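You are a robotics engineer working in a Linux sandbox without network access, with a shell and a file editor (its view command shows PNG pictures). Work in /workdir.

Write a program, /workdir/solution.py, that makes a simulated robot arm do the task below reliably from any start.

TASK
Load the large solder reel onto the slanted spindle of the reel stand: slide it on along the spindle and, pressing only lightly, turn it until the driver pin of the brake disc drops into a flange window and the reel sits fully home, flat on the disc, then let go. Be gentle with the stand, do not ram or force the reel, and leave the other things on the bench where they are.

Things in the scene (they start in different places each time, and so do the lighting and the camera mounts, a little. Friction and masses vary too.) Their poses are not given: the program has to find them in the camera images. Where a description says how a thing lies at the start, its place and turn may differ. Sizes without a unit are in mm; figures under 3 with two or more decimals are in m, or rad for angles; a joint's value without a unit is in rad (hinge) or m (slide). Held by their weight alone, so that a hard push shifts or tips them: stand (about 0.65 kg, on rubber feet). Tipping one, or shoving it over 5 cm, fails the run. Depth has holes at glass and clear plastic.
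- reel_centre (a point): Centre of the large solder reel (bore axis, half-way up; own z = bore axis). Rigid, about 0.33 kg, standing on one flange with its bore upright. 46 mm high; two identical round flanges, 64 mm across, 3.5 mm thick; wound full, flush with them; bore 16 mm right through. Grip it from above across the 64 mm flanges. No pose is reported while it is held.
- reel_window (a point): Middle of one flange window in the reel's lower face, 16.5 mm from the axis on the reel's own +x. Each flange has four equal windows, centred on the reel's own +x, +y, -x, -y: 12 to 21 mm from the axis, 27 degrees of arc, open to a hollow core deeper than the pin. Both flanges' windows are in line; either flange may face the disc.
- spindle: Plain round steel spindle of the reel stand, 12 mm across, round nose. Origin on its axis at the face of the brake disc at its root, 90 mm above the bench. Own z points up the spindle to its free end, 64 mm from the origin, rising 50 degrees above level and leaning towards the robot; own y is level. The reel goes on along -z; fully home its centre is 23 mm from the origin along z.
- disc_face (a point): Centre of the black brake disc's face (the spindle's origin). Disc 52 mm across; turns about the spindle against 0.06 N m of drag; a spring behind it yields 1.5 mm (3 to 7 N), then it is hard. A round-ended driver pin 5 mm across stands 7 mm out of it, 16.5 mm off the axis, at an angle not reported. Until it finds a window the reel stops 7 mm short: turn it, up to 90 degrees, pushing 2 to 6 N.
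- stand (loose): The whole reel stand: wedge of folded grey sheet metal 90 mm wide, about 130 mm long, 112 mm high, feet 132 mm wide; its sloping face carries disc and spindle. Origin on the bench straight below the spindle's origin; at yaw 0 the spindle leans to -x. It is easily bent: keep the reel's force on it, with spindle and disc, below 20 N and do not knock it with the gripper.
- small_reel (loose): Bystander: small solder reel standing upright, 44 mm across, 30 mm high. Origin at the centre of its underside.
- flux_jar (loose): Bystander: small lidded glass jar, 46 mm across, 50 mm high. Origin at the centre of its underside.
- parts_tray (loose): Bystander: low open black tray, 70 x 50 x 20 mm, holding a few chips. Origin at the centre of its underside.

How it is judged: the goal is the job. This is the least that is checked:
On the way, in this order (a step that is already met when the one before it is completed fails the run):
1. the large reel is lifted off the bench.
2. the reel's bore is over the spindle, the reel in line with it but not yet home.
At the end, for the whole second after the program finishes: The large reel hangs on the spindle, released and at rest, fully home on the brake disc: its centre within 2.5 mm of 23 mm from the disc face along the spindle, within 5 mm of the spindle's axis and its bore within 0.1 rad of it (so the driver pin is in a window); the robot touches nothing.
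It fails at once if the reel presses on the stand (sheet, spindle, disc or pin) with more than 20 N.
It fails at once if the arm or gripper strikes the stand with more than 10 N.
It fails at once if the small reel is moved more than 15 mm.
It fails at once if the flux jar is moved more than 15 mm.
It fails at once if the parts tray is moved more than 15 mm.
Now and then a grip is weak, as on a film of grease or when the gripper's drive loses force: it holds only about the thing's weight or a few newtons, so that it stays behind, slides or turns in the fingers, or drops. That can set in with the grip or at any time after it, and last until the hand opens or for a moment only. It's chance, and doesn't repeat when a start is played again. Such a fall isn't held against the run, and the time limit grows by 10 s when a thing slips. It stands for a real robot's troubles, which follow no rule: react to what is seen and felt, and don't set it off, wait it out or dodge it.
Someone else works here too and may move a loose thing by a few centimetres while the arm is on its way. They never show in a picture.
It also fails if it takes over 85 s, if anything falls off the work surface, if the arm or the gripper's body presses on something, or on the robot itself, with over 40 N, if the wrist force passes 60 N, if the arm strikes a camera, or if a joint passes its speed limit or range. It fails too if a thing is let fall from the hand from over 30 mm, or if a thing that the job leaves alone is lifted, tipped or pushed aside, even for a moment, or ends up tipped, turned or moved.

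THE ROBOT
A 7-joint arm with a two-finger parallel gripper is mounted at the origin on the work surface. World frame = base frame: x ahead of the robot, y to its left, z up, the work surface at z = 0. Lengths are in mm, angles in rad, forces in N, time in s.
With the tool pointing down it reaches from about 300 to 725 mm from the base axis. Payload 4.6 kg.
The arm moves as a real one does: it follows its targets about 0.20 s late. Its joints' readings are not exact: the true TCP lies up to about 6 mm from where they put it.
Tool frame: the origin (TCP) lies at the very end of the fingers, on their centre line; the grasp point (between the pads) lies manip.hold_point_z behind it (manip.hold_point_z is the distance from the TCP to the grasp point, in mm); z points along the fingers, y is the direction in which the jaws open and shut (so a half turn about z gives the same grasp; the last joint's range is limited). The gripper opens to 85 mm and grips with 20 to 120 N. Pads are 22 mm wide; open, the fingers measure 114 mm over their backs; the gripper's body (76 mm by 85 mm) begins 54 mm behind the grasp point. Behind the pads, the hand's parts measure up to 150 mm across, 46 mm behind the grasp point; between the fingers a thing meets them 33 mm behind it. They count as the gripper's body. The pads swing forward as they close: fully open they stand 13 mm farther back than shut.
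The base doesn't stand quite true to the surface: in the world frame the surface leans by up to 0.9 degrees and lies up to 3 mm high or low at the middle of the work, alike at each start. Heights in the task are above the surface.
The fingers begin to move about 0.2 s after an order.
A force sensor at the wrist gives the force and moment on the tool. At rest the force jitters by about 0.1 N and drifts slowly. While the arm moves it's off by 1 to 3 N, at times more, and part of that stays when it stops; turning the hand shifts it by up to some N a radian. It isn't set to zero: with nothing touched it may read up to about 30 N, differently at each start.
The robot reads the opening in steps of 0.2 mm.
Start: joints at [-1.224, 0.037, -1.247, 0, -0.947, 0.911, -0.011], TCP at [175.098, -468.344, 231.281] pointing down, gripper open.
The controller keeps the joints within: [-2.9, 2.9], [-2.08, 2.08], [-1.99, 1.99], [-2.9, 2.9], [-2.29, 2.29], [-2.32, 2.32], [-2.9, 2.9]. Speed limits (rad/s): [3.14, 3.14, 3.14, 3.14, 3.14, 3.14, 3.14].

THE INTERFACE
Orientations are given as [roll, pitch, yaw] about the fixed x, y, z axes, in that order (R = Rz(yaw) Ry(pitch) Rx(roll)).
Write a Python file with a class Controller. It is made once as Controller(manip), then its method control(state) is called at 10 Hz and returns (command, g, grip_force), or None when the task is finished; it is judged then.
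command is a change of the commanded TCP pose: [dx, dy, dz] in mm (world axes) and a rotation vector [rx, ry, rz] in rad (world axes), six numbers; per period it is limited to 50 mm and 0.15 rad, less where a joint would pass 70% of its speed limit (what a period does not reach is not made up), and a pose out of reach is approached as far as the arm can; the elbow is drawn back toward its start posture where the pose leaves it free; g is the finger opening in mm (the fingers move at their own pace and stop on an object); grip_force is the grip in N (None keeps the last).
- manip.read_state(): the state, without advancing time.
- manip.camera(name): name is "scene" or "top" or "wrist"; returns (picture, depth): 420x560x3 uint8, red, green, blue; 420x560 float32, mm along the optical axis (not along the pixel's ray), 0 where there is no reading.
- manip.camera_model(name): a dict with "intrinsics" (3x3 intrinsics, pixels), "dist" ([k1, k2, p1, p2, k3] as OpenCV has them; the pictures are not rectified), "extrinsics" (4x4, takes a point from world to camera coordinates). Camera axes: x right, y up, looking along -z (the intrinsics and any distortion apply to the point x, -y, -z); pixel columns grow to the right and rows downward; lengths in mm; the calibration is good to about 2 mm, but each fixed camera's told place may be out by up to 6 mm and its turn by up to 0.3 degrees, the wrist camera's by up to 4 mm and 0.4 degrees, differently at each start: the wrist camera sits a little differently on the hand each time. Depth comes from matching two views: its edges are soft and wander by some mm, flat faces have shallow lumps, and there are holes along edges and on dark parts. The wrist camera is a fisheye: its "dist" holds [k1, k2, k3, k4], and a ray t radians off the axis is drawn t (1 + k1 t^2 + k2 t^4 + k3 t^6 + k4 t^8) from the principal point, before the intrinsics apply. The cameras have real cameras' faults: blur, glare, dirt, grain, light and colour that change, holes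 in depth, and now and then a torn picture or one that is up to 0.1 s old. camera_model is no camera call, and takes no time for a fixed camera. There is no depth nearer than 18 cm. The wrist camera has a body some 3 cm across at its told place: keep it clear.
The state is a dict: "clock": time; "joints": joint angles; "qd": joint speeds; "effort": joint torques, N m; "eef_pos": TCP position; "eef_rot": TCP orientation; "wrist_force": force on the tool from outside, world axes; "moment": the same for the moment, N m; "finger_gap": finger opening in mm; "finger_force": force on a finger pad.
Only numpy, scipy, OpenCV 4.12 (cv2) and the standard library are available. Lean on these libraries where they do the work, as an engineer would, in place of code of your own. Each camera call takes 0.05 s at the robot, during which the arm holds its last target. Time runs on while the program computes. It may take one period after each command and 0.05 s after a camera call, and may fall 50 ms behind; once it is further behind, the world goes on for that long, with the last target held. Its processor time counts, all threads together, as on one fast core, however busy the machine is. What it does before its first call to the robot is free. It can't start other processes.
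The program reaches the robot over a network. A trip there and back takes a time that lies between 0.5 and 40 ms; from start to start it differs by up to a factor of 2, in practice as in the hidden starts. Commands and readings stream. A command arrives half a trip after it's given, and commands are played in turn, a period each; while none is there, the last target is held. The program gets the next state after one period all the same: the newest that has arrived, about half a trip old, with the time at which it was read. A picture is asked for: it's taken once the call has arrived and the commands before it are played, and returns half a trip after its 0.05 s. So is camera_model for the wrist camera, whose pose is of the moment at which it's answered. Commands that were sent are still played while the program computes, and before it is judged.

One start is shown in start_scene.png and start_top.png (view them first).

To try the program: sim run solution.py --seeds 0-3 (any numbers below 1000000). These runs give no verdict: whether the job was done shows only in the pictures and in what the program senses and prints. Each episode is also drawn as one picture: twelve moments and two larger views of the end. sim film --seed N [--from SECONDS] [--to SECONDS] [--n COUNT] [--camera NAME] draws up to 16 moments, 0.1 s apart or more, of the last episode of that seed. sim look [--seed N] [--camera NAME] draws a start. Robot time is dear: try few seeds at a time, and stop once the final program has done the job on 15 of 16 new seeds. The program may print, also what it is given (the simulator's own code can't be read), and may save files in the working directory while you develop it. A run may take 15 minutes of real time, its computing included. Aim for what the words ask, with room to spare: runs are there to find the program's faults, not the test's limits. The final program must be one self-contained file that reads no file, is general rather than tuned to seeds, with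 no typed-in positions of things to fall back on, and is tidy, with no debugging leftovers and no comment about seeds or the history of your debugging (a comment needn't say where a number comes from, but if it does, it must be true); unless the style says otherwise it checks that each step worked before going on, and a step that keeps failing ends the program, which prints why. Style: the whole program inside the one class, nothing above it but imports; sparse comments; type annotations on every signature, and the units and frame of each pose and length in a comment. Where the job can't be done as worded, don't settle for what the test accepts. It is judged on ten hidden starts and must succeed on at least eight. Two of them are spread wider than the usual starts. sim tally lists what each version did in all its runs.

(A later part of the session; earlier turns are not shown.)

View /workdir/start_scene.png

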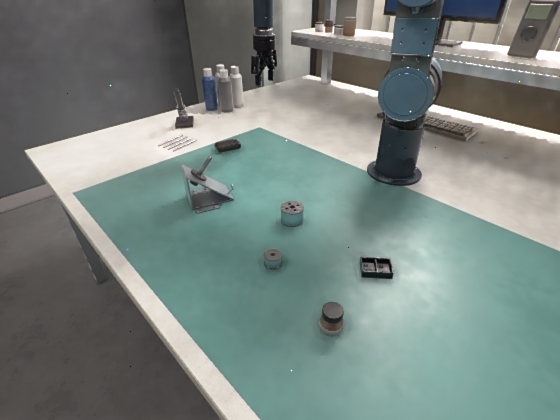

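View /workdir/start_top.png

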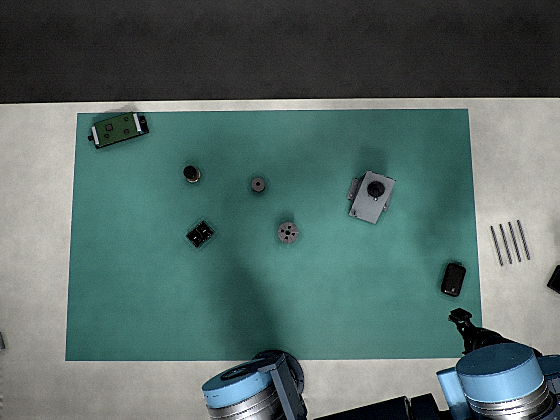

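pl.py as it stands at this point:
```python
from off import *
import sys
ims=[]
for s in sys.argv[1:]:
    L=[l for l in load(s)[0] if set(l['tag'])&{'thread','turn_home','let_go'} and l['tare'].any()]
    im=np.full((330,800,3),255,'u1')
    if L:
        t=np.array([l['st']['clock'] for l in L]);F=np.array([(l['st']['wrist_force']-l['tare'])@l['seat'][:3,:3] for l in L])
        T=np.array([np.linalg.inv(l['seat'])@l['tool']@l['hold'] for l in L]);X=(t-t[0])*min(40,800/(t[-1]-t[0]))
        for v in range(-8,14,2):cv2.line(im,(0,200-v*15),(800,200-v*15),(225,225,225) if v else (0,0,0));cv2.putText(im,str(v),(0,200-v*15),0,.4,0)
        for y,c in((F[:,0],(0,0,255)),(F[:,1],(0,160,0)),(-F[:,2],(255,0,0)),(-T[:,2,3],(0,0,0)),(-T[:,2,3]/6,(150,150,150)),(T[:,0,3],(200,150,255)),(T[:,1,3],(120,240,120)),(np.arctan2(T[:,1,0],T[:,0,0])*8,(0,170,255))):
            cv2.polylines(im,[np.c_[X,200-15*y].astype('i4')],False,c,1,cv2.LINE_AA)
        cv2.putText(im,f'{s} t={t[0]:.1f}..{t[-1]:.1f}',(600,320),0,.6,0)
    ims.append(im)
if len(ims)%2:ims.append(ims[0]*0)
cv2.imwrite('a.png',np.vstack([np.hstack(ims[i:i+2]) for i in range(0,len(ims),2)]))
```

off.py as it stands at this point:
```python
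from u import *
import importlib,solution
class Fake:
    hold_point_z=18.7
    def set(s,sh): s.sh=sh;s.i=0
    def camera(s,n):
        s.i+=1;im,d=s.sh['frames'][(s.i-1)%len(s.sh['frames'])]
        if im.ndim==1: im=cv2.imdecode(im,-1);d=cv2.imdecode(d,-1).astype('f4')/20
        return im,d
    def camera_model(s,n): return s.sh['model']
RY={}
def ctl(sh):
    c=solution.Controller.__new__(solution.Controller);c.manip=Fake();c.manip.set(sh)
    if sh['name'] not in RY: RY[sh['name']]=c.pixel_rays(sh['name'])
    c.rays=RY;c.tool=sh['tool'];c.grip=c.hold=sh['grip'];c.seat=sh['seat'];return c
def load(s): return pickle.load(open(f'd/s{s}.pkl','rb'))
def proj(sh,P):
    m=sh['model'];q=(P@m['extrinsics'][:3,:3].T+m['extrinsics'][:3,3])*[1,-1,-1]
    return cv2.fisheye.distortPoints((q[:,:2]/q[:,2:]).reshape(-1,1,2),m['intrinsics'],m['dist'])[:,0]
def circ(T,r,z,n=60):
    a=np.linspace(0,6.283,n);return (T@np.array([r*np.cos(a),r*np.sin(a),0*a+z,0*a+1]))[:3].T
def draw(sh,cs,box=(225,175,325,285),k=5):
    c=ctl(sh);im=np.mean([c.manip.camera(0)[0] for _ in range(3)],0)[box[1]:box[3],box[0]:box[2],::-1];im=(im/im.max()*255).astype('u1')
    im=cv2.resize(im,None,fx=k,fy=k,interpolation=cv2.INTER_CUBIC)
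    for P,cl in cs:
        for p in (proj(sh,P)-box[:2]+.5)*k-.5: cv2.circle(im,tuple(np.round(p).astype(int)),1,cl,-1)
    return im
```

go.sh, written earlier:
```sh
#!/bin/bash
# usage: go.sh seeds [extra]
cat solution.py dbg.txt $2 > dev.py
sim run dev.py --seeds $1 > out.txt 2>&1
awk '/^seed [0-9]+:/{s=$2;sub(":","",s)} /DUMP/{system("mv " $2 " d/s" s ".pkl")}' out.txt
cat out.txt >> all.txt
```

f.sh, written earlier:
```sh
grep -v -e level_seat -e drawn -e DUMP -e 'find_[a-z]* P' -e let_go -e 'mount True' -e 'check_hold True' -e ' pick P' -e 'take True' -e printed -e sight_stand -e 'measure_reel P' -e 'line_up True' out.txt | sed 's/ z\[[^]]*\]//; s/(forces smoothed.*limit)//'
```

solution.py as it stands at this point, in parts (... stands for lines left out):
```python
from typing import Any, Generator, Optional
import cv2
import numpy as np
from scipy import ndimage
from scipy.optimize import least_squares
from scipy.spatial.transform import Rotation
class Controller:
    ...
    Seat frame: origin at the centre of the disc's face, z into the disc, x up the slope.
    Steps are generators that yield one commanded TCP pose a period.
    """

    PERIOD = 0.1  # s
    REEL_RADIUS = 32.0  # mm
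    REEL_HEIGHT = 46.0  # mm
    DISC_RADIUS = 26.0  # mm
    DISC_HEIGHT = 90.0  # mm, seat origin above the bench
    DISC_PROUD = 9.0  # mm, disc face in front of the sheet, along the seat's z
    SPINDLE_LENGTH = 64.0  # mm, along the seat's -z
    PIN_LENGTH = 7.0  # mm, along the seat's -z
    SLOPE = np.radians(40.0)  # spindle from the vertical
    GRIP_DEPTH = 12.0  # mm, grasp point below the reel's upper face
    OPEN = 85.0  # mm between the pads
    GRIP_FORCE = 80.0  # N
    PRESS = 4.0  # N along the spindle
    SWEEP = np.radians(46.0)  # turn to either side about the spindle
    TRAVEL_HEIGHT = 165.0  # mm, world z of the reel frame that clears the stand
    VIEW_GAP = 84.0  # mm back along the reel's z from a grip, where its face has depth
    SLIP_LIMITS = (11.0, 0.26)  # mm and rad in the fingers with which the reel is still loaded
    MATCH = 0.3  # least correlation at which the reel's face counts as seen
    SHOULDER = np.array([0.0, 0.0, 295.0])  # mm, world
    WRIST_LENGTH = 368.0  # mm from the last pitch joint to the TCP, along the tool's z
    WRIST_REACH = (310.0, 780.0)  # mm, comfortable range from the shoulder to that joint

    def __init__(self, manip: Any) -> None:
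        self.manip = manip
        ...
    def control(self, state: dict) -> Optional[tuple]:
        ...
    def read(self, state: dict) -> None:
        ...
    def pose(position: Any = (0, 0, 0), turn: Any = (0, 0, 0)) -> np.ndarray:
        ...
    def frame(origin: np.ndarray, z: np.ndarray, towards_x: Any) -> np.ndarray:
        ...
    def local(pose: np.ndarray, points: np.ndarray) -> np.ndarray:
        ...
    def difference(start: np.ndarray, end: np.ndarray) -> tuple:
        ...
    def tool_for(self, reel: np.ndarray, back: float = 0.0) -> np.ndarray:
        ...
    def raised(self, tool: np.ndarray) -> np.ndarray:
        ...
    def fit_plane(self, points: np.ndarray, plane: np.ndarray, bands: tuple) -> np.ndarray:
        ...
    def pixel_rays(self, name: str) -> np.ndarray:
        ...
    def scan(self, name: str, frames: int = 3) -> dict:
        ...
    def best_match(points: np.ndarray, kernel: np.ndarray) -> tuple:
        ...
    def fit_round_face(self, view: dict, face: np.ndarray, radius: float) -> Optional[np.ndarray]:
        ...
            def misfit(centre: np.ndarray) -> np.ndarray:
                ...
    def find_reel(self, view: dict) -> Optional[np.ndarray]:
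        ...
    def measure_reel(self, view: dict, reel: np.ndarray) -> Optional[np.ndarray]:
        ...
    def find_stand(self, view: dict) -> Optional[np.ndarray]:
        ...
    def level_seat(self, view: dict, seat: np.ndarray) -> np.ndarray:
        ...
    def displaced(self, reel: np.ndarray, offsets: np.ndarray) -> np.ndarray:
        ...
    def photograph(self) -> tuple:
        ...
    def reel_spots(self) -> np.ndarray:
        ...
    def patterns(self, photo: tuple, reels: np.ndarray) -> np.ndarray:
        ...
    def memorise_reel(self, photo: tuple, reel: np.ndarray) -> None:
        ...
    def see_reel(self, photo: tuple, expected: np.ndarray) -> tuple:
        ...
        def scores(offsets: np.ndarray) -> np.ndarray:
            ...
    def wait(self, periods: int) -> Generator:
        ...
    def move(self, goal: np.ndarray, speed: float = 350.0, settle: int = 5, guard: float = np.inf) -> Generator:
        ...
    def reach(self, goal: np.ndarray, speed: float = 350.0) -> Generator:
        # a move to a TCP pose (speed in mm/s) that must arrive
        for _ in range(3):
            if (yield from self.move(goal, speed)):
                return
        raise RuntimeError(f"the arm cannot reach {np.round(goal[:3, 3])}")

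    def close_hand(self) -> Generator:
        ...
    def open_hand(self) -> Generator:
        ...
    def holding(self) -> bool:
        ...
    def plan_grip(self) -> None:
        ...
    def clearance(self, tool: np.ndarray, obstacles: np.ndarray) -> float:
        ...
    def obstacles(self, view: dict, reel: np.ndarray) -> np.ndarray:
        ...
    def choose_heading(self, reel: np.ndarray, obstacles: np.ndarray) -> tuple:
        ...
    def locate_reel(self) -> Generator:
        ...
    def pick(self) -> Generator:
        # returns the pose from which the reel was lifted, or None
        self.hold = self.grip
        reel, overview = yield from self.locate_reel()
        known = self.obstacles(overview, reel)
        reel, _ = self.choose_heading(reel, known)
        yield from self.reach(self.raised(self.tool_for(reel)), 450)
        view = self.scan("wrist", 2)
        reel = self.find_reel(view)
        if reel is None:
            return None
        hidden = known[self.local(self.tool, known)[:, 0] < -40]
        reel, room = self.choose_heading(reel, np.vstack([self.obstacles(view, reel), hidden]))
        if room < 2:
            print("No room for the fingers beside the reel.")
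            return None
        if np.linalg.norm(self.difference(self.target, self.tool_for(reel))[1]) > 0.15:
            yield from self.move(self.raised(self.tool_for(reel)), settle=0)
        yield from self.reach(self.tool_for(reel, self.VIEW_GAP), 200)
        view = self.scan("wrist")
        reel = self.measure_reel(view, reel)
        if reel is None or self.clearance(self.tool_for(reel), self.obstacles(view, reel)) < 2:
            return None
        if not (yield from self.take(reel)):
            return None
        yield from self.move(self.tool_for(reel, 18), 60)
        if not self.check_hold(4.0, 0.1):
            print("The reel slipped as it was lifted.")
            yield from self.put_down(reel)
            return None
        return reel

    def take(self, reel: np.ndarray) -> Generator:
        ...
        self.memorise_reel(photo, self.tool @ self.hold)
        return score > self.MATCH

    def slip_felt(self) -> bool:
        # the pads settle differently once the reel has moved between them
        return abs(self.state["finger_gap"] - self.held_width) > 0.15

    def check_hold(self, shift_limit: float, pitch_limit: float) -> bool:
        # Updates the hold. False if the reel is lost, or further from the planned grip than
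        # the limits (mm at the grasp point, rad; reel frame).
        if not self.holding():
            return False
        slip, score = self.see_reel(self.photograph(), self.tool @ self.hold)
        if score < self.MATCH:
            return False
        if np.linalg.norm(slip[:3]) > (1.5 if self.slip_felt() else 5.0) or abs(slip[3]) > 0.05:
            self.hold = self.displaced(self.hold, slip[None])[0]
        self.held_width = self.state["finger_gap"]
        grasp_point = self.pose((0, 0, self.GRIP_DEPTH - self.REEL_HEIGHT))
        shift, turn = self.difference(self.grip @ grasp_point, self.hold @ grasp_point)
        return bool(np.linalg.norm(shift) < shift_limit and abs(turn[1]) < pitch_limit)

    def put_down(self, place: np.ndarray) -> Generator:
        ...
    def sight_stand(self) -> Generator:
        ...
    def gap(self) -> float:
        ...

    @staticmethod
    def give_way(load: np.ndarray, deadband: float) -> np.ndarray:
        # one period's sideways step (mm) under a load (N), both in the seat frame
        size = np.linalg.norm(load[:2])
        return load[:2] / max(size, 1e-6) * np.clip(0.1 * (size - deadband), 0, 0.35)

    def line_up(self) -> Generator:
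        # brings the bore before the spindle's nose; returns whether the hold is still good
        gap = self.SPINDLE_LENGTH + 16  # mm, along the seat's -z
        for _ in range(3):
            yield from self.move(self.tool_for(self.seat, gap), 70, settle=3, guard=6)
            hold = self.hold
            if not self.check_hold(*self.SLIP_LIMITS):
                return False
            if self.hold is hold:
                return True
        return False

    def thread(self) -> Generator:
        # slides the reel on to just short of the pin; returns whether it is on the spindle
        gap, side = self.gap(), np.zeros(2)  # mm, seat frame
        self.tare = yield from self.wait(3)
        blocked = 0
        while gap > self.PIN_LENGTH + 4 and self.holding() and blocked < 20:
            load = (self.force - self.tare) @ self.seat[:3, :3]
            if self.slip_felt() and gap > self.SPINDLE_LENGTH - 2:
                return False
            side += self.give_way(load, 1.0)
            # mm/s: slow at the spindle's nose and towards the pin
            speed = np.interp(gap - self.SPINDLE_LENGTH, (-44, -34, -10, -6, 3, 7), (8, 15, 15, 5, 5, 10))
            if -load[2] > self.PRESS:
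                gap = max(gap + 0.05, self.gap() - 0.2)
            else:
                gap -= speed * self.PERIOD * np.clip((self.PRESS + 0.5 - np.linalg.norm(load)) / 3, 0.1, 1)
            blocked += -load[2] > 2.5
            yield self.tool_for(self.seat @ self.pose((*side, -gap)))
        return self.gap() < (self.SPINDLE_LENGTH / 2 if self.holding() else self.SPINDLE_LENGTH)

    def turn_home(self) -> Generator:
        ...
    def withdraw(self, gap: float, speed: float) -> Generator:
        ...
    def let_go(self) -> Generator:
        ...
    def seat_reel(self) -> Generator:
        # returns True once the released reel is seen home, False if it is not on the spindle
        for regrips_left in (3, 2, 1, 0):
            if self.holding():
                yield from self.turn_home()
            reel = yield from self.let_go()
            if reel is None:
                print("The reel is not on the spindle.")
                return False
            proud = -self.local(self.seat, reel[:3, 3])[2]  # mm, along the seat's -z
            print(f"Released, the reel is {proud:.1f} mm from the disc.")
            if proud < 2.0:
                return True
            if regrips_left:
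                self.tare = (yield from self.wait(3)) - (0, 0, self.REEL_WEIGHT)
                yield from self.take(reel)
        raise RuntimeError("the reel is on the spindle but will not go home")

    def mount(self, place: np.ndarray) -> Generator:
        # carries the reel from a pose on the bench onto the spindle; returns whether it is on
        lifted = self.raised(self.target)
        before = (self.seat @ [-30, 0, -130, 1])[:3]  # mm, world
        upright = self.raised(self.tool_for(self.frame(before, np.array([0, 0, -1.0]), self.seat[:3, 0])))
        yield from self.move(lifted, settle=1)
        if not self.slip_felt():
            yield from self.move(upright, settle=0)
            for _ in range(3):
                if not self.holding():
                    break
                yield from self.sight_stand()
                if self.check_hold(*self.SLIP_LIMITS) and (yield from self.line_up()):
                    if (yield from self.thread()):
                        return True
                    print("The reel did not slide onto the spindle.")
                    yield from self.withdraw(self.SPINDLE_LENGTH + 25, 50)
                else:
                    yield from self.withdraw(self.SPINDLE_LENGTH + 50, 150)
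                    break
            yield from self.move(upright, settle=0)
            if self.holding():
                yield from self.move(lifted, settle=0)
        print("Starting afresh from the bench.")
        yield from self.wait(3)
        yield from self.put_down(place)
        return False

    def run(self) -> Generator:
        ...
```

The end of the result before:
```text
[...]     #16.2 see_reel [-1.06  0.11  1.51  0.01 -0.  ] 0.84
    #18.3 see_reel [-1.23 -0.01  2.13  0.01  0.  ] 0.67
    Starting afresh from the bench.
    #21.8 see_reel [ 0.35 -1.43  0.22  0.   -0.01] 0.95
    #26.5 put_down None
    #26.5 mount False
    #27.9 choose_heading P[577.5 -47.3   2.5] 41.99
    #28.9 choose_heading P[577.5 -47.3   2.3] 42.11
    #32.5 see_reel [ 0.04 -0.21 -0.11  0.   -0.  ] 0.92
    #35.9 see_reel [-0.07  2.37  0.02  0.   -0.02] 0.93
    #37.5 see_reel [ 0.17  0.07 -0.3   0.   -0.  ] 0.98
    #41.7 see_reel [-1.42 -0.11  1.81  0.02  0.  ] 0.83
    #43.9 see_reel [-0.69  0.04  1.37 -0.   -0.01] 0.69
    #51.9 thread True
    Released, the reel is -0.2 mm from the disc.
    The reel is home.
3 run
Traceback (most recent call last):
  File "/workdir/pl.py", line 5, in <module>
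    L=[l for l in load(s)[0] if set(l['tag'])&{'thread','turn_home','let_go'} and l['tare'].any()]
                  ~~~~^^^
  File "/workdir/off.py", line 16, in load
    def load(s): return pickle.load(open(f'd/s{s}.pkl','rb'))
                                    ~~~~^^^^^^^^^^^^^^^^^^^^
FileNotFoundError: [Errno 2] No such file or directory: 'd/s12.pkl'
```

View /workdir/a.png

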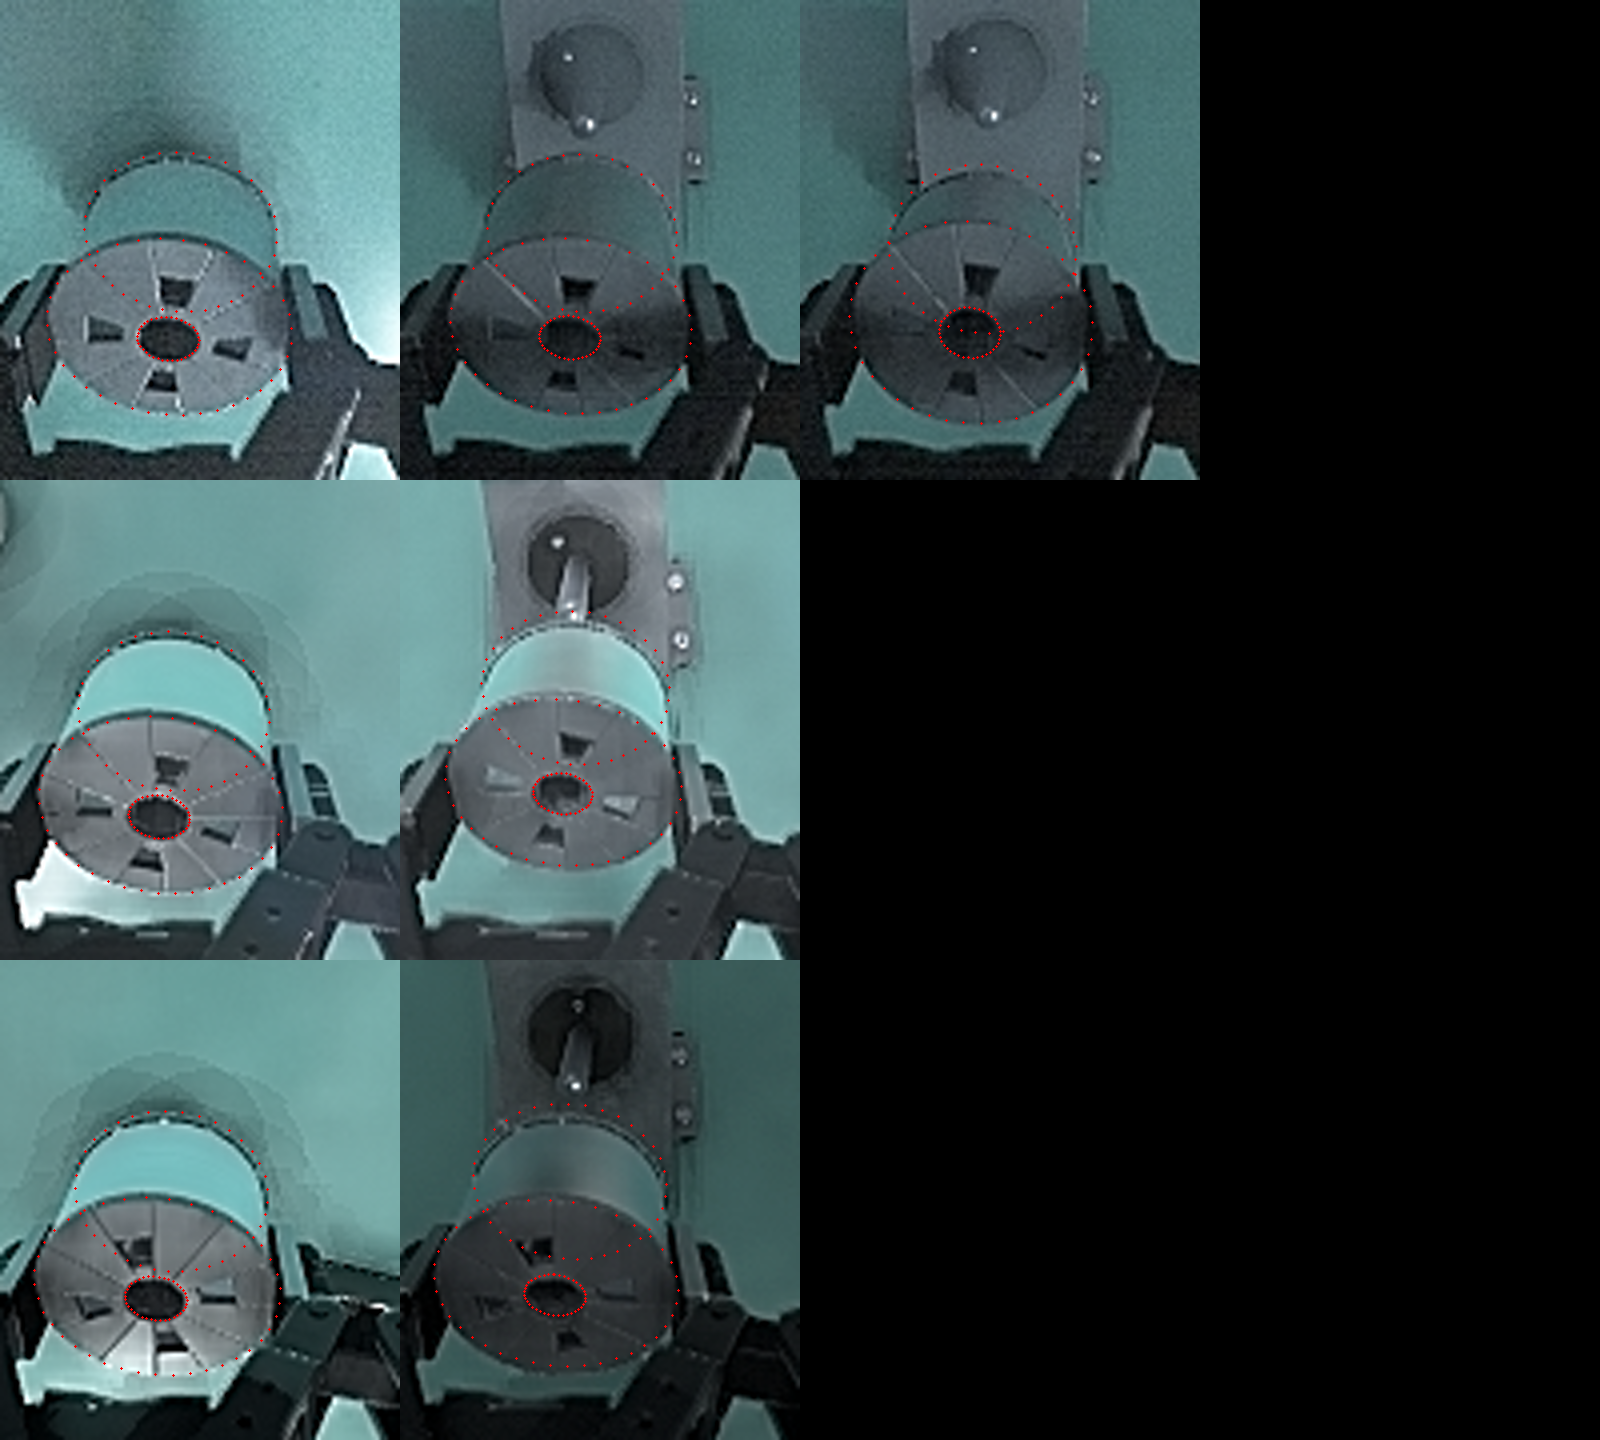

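```bash
cd /workdir; cat > ed.py <<'E'
s=open('solution.py').read()
def rep(a,b):
    global s
    assert s.count(a)==1,(s.count(a),a);s=s.replace(a,b)
def span(a,b,new):
    global s
    i=s.index(a);j=s.index(b,i) if b else len(s);s=s[:i]+new+s[j:]
def save(): open('solution.py','w').write(s)
E
python3 - <<'E'
from ed import *
rep("    DISC_RADIUS =","    REEL_WEIGHT = 3.2  # N\n    DISC_RADIUS =")
span("    def line_up(","    def thread(","")
rep('''        gap, side = self.gap(), np.zeros(2)  # mm, seat frame
''','''        gap, side = self.SPINDLE_LENGTH + 16, np.zeros(2)  # mm, seat frame
        if not (yield from self.move(self.tool_for(self.seat, gap), 70, settle=3, guard=6)):
            return False
''')
rep('''        if np.linalg.norm(slip[:3]) > (1.5 if self.slip_felt() else 5.0) or abs(slip[3]) > 0.05:
''','''        least = 1.5 if suspect or self.slip_felt() else 5.5  # mm of slip that the picture is trusted for
        if max(np.linalg.norm(slip[:3]), abs(slip[3]) * self.REEL_HEIGHT) > least:
''')
rep("pitch_limit: float) -> bool:","pitch_limit: float, suspect: bool = False) -> bool:")
rep("    SLIP_LIMITS = (11.0, 0.26)  # mm and rad in the fingers with which the reel is still loaded\n","")
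span("            for _ in range(3):\n                if not self.holding():","            yield from self.move(upright, settle=0)\n            if self.holding",'''            for attempt in range(3):
                if self.holding():
                    yield from self.sight_stand()
                if not self.check_hold(11.0, 0.26, suspect=attempt > 0):
                    break
                if (yield from self.thread()):
                    return True
                print("The reel did not slide onto the spindle.")
                yield from self.withdraw(self.SPINDLE_LENGTH + 30, 50)
''')
save()
E
cat > inj2.txt <<'E'

Dbg=Controller
class Controller(Dbg):
    def turn_home(s):
        if not hasattr(s,'a2'):
            s.a2=1
            for i,p in zip(range(12),Base.turn_home(s)): yield p
            return
        yield from super().turn_home()
E
./go.sh 1,11,12,14 inj2.txt; sh f.sh; python3 pl.py 1 11 12 14
```

View /workdir/a.png

```text
seed 1: ran (33.45 s, 0.6 s of it while the program computed)
  peaks : {'wrist_N': 5.13, 'joint_speed': 0.54}
    #0.1 choose_heading P[391.6 343.1  -1.9] inf
    #4.0 choose_heading P[388.3 333.6  -5.3] 152.26
    #7.6 see_reel [ 0.76  0.33 -0.51  0.01 -0.  ] 0.85
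    #11.0 see_reel [ 0.12 -2.75 -0.41  0.01  0.01] 0.88
    #12.6 see_reel [ 0.05  0.29 -0.02  0.    0.  ] 0.83
    #17.7 see_reel [-0.36 -0.23  0.16 -0.   -0.  ] 0.73
    #27.6 thread True
    Released, the reel is -0.0 mm from the disc.
    The reel is home.
seed 11: ran (44.92 s, 0.72 s of it while the program computed)
  peaks : {'wrist_N': 6.99, 'joint_speed': 0.31}
    #0.1 choose_heading P[610.5   9.9   3.5] 85.77
    #3.3 choose_heading P[610.3   9.6  -1. ] 82.58
    #6.8 see_reel [-0.26 -0.28  0.52  0.01  0.01] 0.89
    #10.1 see_reel [ 0.26  1.59 -0.45 -0.01 -0.  ] 0.93
    #11.6 see_reel [ 0.16 -0.02 -0.    0.01  0.  ] 0.97
    #16.0 see_reel [-0.62 -0.31  1.79  0.    0.  ] 0.66
    #25.8 thread True
    Released, the reel is 5.7 mm from the disc.
    #32.0 see_reel [-0.23 -0.56  0.08 -0.    0.01] 0.61
    #35.2 see_reel [ 0.26  0.03 -0.49  0.01 -0.  ] 0.84
    #40.0 turn_home None
    Released, the reel is -0.2 mm from the disc.
    The reel is home.
seed 12: ran (47.12 s, 0.71 s of it while the program computed)
  peaks : {'wrist_N': 6.55, 'joint_speed': 0.31}
    #0.1 choose_heading P[568.8 136.   -1.6] 31.05
    #3.6 choose_heading P[565.3 132.9   0.5] 29.58
    #7.1 see_reel [ 0.03 -0.02  0.47  0.01  0.  ] 0.91
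    #10.4 see_reel [ 0.01 -0.28 -0.31  0.   -0.  ] 0.89
    #11.9 see_reel [ 0.45 -0.05 -0.32  0.    0.  ] 0.95
    #16.5 see_reel [-0.11  0.08  0.51 -0.   -0.  ] 0.79
    #26.2 thread True
    Released, the reel is 5.3 mm from the disc.
    #32.5 see_reel [-0.02  0.01 -0.   -0.   -0.01] 0.82
    #35.8 see_reel [-0.3   0.05  0.01  0.01  0.01] 0.89
    #41.8 turn_home None
    Released, the reel is -0.4 mm from the disc.
    The reel is home.
seed 14: ran (48.34 s, 0.92 s of it while the program computed)
  peaks : {'wrist_N': 7.15, 'joint_speed': 0.38}
    #0.1 choose_heading P[508.7 354.9   0.5] 33.83
    #4.3 choose_heading P[508.4 348.7  -4.5] 59.35
    #8.0 see_reel [-0.11  0.02 -0.12  0.    0.  ] 0.93
    #11.4 see_reel [ 0.02  1.25  0.04 -0.01 -0.01] 0.87
    #13.0 see_reel [-0.17 -0.04  0.47  0.01  0.  ] 0.95
    #18.4 see_reel [-0.46 -0.19  0.75 -0.    0.  ] 0.84
    #28.3 thread True
    Released, the reel is 5.9 mm from the disc.
    #34.5 see_reel [ 1.    0.11 -0.47  0.05 -0.01] 0.71
    #37.9 see_reel [ 0.08  0.01 -0.2   0.    0.  ] 0.81
    #43.1 turn_home None
    Released, the reel is -0.1 mm from the disc.
    The reel is home.
4 run
```

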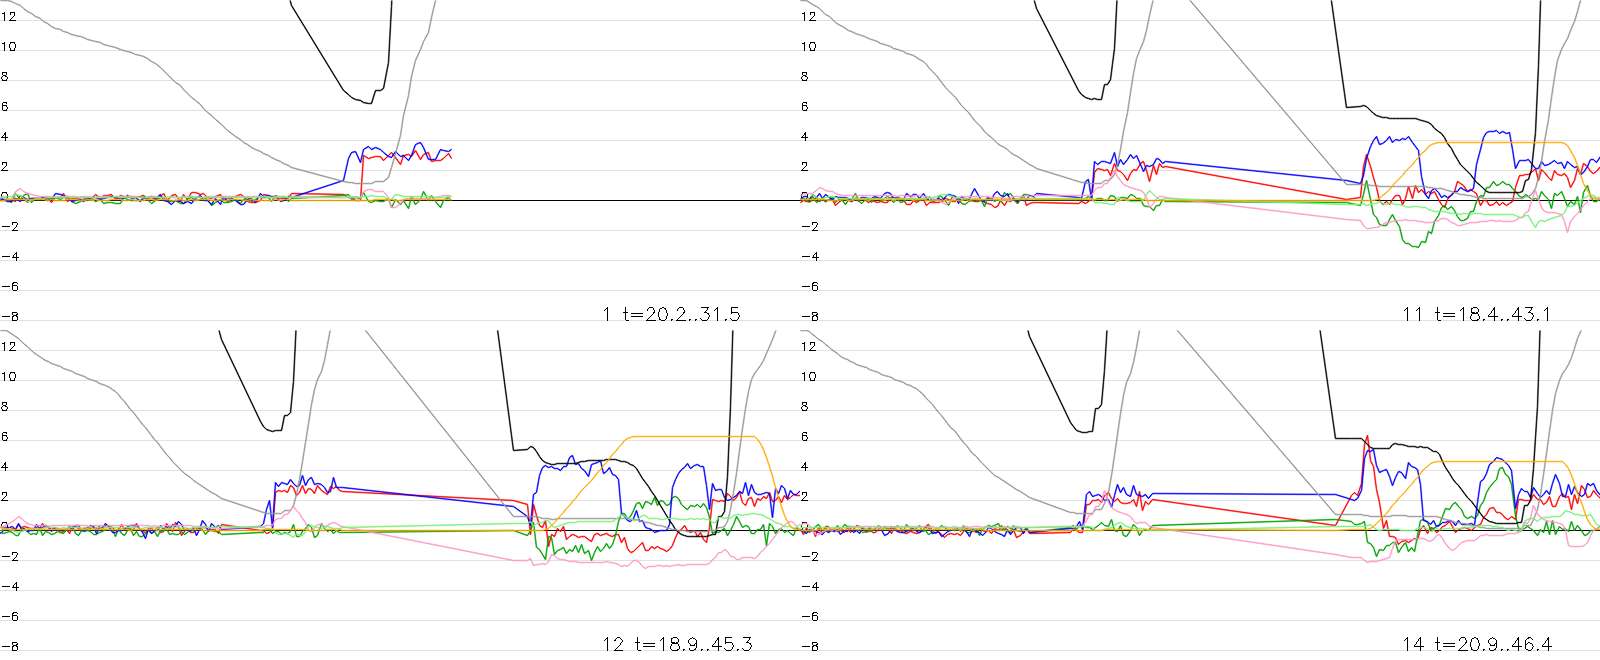

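```bash
cd /workdir; python3 - <<'E'
from ed import *
rep('''                yield from self.take(reel)
        raise''','''                if (yield from self.take(reel)):
                    # The reel hangs low by the bore's play: ease it up off the spindle.
                    yield from self.move(self.pose(1.5 * self.seat[:3, 0]) @ self.target, settle=0)
        raise''')
save()
E
./go.sh 20-31; sh f.sh | grep -v choose_h; python3 pl.py 20 21 22 23 24 25 26 27 28 29 30 31
```

View /workdir/a.png

```text
seed 20: ran (36.52 s, 0.66 s of it while the program computed)
  peaks : {'wrist_N': 7.05, 'joint_speed': 0.57}; upsets: ['reel was moved 26 mm at 3.0 s']
    #7.7 see_reel [-0.02  0.01 -0.   -0.   -0.01] 0.85
    #11.0 see_reel [ 0.18 -0.05 -0.19  0.    0.01] 0.92
    #12.5 see_reel [ 0.19  0.09 -0.02  0.    0.  ] 0.95
    #18.2 see_reel [-1.91 -0.46  2.86  0.03  0.01] 0.55
    #28.0 thread True
    #32.0 turn_home None
    Released, the reel is 0.1 mm from the disc.
    The reel is home.
seed 21: ran (38.83 s, 0.58 s of it while the program computed)
  peaks : {'wrist_N': 6.5, 'joint_speed': 0.36}
    #7.0 see_reel [-0.   -0.36  0.01  0.   -0.02] 0.86
    #10.3 see_reel [ 0.01  0.52 -0.24  0.    0.  ] 0.94
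    #11.9 see_reel [ 0.45  0.04 -0.05  0.   -0.  ] 0.93
    #16.8 see_reel [-1.92  0.14  2.56  0.01 -0.01] 0.57
    #26.6 thread True
    #33.6 turn_home None
    Released, the reel is 0.1 mm from the disc.
    The reel is home.
seed 22: ran (39.33 s, 0.59 s of it while the program computed)
  peaks : {'wrist_N': 4.06, 'joint_speed': 0.58}
    #7.4 see_reel [-0.05 -0.14  0.08 -0.   -0.01] 0.93
    #10.7 see_reel [ 0.27  0.55 -0.46  0.    0.01] 0.95
    #12.1 see_reel [-0.06 -0.15  0.01  0.   -0.  ] 0.98
    #17.3 see_reel [-1.44 -0.35  1.52 -0.   -0.01] 0.73
    #27.0 thread True
    #34.0 turn_home None
    Released, the reel is -0.1 mm from the disc.
    The reel is home.
seed 23: ran (35.58 s, 0.49 s of it while the program computed)
  peaks : {'wrist_N': 6.76, 'joint_speed': 0.31}; upsets: ['reel was moved 27 mm at 2.6 s']
    #7.3 see_reel [-0.04 -0.3  -0.13 -0.01  0.  ] 0.94
    #10.6 see_reel [-0.12  0.33  0.07  0.   -0.  ] 0.96
    #12.1 see_reel [ 0.13 -0.15 -0.06  0.01 -0.  ] 0.97
    #16.9 see_reel [ 0.16  0.03  0.66  0.   -0.01] 0.66
    #26.5 thread True
    #31.0 turn_home None
    Released, the reel is -0.2 mm from the disc.
    The reel is home.
seed 24: ran (43.76 s, 0.71 s of it while the program computed)
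  peaks : {'wrist_N': 5.63, 'joint_speed': 0.37}; upsets: ['reel was moved 35 mm at 2.8 s']
    #7.7 see_reel [ 0.07 -0.23  0.27 -0.01  0.  ] 0.85
    #11.0 see_reel [-0.08 -3.36 -0.09  0.    0.01] 0.93
    #12.6 see_reel [ 0.2  -0.02 -0.04  0.    0.  ] 0.97
    #17.9 see_reel [-1.07  0.25  6.69  0.01  0.03] 0.6
    #27.7 thread True
    #39.2 turn_home None
    Released, the reel is -0.0 mm from the disc.
    The reel is home.
seed 25: ran (36.97 s, 0.63 s of it while the program computed)
  peaks : {'wrist_N': 4.68, 'joint_speed': 0.59}
    #6.7 see_reel [-0.14  0.48 -0.1   0.01 -0.  ] 0.92
    #10.0 see_reel [-0.34 -2.81 -0.25  0.    0.01] 0.89
    #11.5 see_reel [-0.01  0.11 -0.04 -0.01 -0.  ] 0.96
    #15.9 see_reel [-1.21 -0.06  1.52 -0.01  0.01] 0.81
    #25.6 thread True
    #31.9 turn_home None
    Released, the reel is 0.1 mm from the disc.
    The reel is home.
seed 26: ran (36.83 s, 0.65 s of it while the program computed)
  peaks : {'wrist_N': 5.06, 'joint_speed': 0.58}
    #6.7 see_reel [ 0.26 -0.13  0.31  0.01 -0.  ] 0.86
    #10.0 see_reel [-0.03 -1.22 -0.11 -0.   -0.01] 0.95
    #11.6 see_reel [ 0.06  0.26  0.07 -0.   -0.01] 0.98
    #16.2 see_reel [-1.08 -0.33  1.73  0.    0.01] 0.77
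    #26.0 thread True
    #31.9 turn_home None
    Released, the reel is -0.3 mm from the disc.
    The reel is home.
seed 27: ran (36.08 s, 0.91 s of it while the program computed)
  peaks : {'wrist_N': 7.21, 'joint_speed': 0.52}; upsets: ['reel was moved 32 mm at 2.8 s']
    #7.8 see_reel [-0.32 -0.15  0.21 -0.   -0.01] 0.91
    #11.2 see_reel [ 0.05  2.29 -0.05  0.01  0.02] 0.9
    #12.9 see_reel [ 0.36 -0.01 -0.21  0.01 -0.01] 0.95
    #17.7 see_reel [-1.24 -0.08  1.98  0.   -0.  ] 0.68
    #27.4 thread True
    #31.5 turn_home None
    Released, the reel is -0.1 mm from the disc.
    The reel is home.
seed 28: ran (39.37 s, 0.62 s of it while the program computed)
  peaks : {'wrist_N': 7.21, 'joint_speed': 0.32}
    #7.4 see_reel [-0.2  -0.05  0.04  0.   -0.01] 0.82
    #10.8 see_reel [-0.37 -1.86  0.15  0.02  0.01] 0.81
    #12.3 see_reel [ 0.49 -0.05 -0.44 -0.    0.01] 0.87
    #17.1 see_reel [-1.18 -0.08  1.82 -0.02  0.01] 0.51
    #27.1 thread True
    #34.1 turn_home None
    Released, the reel is 0.1 mm from the disc.
    The reel is home.
seed 29: ran (36.96 s, 0.72 s of it while the program computed)
  peaks : {'wrist_N': 6.97, 'joint_speed': 0.52}
    #6.5 see_reel [-0.27  0.18  0.26  0.    0.01] 0.78
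    #9.7 see_reel [ 0.37 -0.01 -1.03 -0.    0.  ] 0.85
    #11.3 see_reel [ 0.07  0.08  0.09  0.   -0.  ] 0.85
    #15.5 see_reel [ 1.43  0.39  1.01 -0.01  0.07] 0.46
    #25.5 thread True
    #31.8 turn_home None
    Released, the reel is 0.1 mm from the disc.
    The reel is home.
seed 30: ran (35.43 s, 0.54 s of it while the program computed)
  peaks : {'wrist_N': 5.73, 'joint_speed': 0.61}
    #7.0 see_reel [-0.15  0.23 -0.19  0.    0.01] 0.93
    #10.4 see_reel [ 0.09 -0.09 -0.4  -0.   -0.01] 0.96
    #11.9 see_reel [ 0.12  0.06  0.14 -0.01  0.  ] 0.95
    #16.6 see_reel [-1.1  -0.53  1.46 -0.01 -0.  ] 0.75
    #26.3 thread True
    #30.8 turn_home None
    Released, the reel is -0.3 mm from the disc.
    The reel is home.
seed 31: ran (35.98 s, 0.73 s of it while the program computed)
  peaks : {'wrist_N': 4.43, 'joint_speed': 0.46}; upsets: ['reel was moved 18 mm at 2.6 s']
    #7.3 see_reel [-0.3  -0.45  0.33  0.01  0.01] 0.84
    #10.7 see_reel [-0.03  3.17 -0.41 -0.    0.  ] 0.83
    #12.3 see_reel [ 0.35 -0.03 -0.26  0.   -0.  ] 0.92
    #17.3 see_reel [-2.   -0.36  2.73  0.02  0.02] 0.46
    #27.0 thread True
    #31.4 turn_home None
    Released, the reel is -0.1 mm from the disc.
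    The reel is home.
12 run
```

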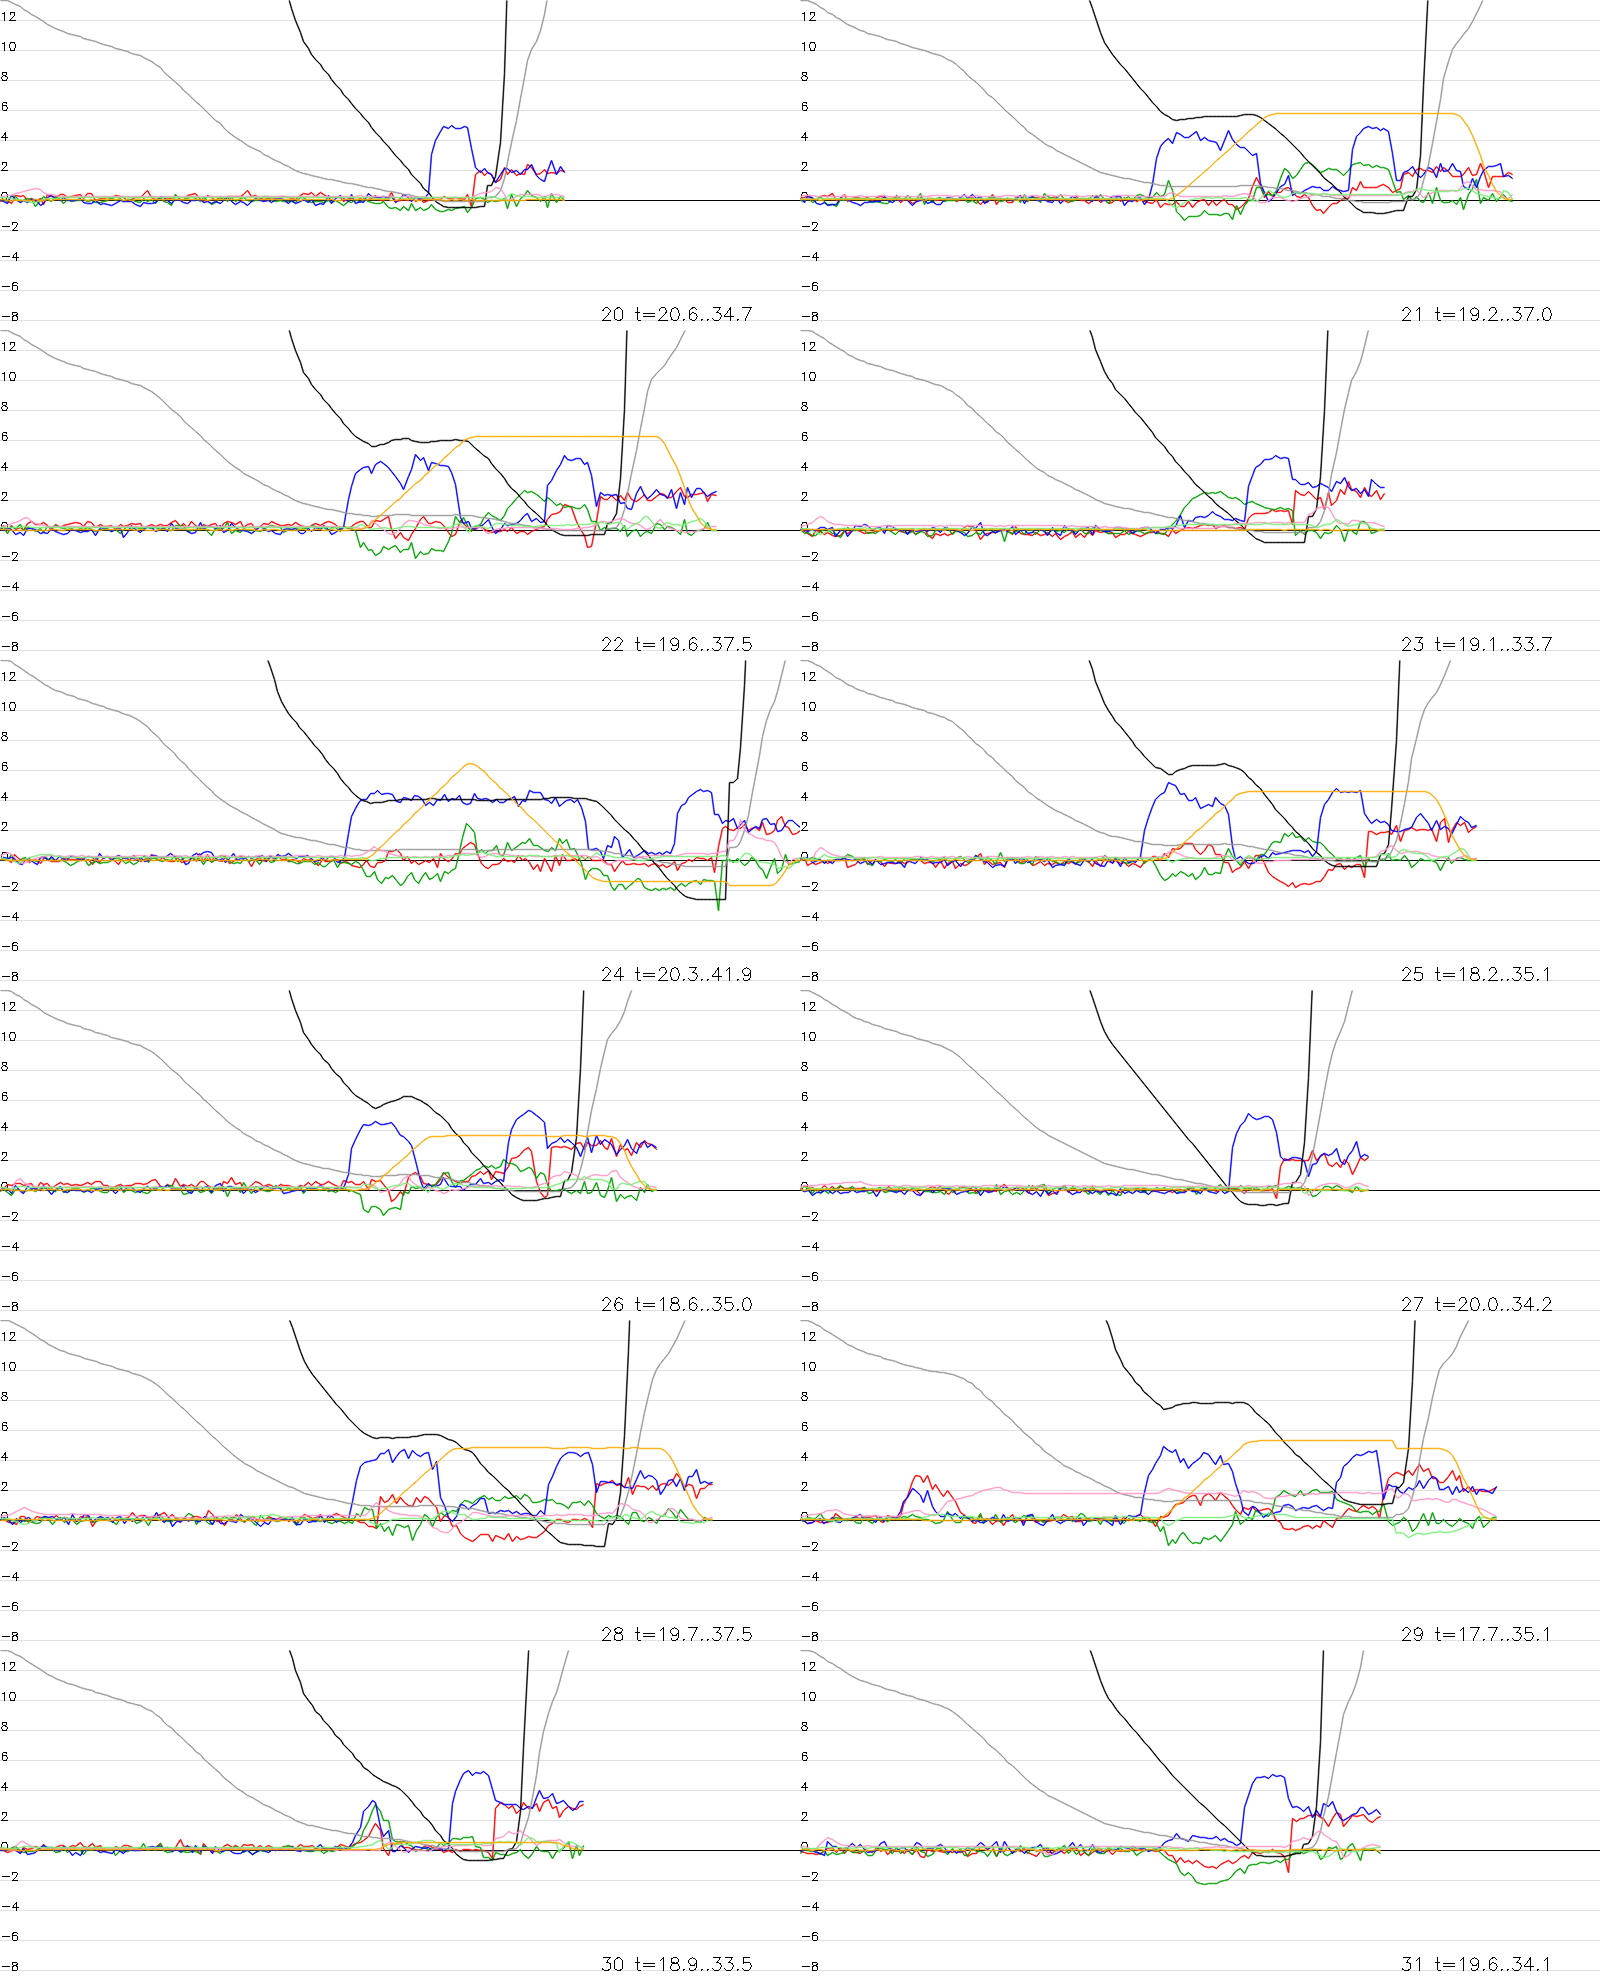

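```bash
cd /workdir; cat > m.py <<'E'
from off import *
np.set_printoptions(precision=2)
for s in [2,3,5,8,9,14]+list(range(20,32)):
    L,S,_=load(s);Q=np.array([l['st']['joints'] for l in L]);V=abs(np.array([l['st']['qd'] for l in L]));i=V.max(1).argmax()
    e=[]
    for sh in S:
        if sh['tag'][-1:] in(['pick'],['sight_stand'],['let_go']) and sh['name']=='wrist':
            k=[j for j,l in enumerate(L) if l['st']['clock']>=sh['t']][0];d=solution.Controller.difference(L[k-1]['target'],L[k]['tool']);e.append([np.linalg.norm(d[0]),1000*np.linalg.norm(d[1])])
    sc=[]
    for sh in [x for x in S if x['tag']==['pick']][:2]:
        c=ctl(sh);v=c.scan(sh['name']);f=c.best_match
        c.best_match=lambda p,k:(lambda r:(sc.append(r[1]),r)[1])(f(p,k))
        r=c.find_reel(v);k=np.linalg.norm(v['points'][:,:2]-r[:2,3],axis=1)>42;c.find_reel(dict(v,points=v['points'][k],heights=v['heights'][k]))
    print(s,'r',round(np.hypot(*L[-1]['seat'][:2,3])),abs(Q).max(0)[2:],V[i].argmax(),L[i]['tag'][-1:],np.max(e,0),np.array(sc))
E
python3 m.py
```

```text
2 r 475 [1.99 0.52 1.78 1.04 1.41] 5 ['sight_stand'] [0.73 1.1 ] [0.67 0.28 0.99 0.35]
3 r 460 [1.99 0.39 1.82 1.04 0.25] 5 ['sight_stand'] [0.76 1.25] [0.85 0.32 0.99 0.37]
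5 r 491 [1.99 0.44 1.79 1.89 1.01] 5 ['sight_stand'] [0.47 1.66] [0.92 0.31 0.99 0.33]
8 r 592 [1.98 0.33 1.2  1.21 0.47] 5 ['sight_stand'] [0.75 1.62] [0.79 0.35 1.   0.32]
9 r 595 [1.98 0.12 1.18 1.31 1.05] 1 ['sight_stand'] [0.82 1.9 ] [0.85 0.36 1.   0.32]
14 r 714 [1.81 0.16 1.19 1.26 0.4 ] 2 ['sight_stand'] [0.71 1.67] [0.9  0.36 1.   0.28]
20 r 504 [1.99 0.05 1.66 1.32 0.19] 5 ['sight_stand'] [0.73 1.13] [0.84 0.3  0.97 0.32]
21 r 522 [1.99 0.52 1.54 0.96 1.8 ] 0 ['pick'] [0.66 1.46] [0.78 0.32 0.99 0.31]
22 r 487 [1.99 0.4  1.8  1.1  0.23] 5 ['sight_stand'] [0.65 0.96] [0.96 0.32 1.   0.3 ]
23 r 580 [1.92 0.49 1.07 1.46 1.13] 0 ['pick'] [0.7  1.06] [0.81 0.33 0.99 0.32]
24 r 681 [1.9  0.15 1.14 1.22 0.68] 2 ['sight_stand'] [0.68 1.24] [0.88 0.31 0.98 0.3 ]
25 r 497 [1.99 0.14 1.73 1.04 0.5 ] 5 ['sight_stand'] [0.71 3.58] [0.77 0.32 1.   0.37]
26 r 491 [1.99 0.33 1.73 1.13 0.41] 5 ['sight_stand'] [0.69 1.45] [0.78 0.37 0.99 0.3 ]
27 r 484 [1.99 0.43 1.73 1.3  0.89] 5 ['sight_stand'] [0.68 1.  ] [0.87 0.3  0.99 0.3 ]
28 r 684 [1.62 0.54 1.09 1.24 1.85] 0 ['pick'] [0.69 1.32] [0.88 0.32 1.   0.33]
29 r 511 [1.99 0.42 1.73 0.95 1.2 ] 5 ['sight_stand'] [0.71 1.11] [0.76 0.36 0.96 0.3 ]
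30 r 509 [1.99 0.19 1.71 1.06 0.84] 5 ['sight_stand'] [0.73 7.51] [0.81 0.34 1.   0.33]
31 r 560 [1.99 0.05 1.39 1.07 0.1 ] 5 ['sight_stand'] [0.72 1.01] [0.83 0.3  0.99 0.31]
```

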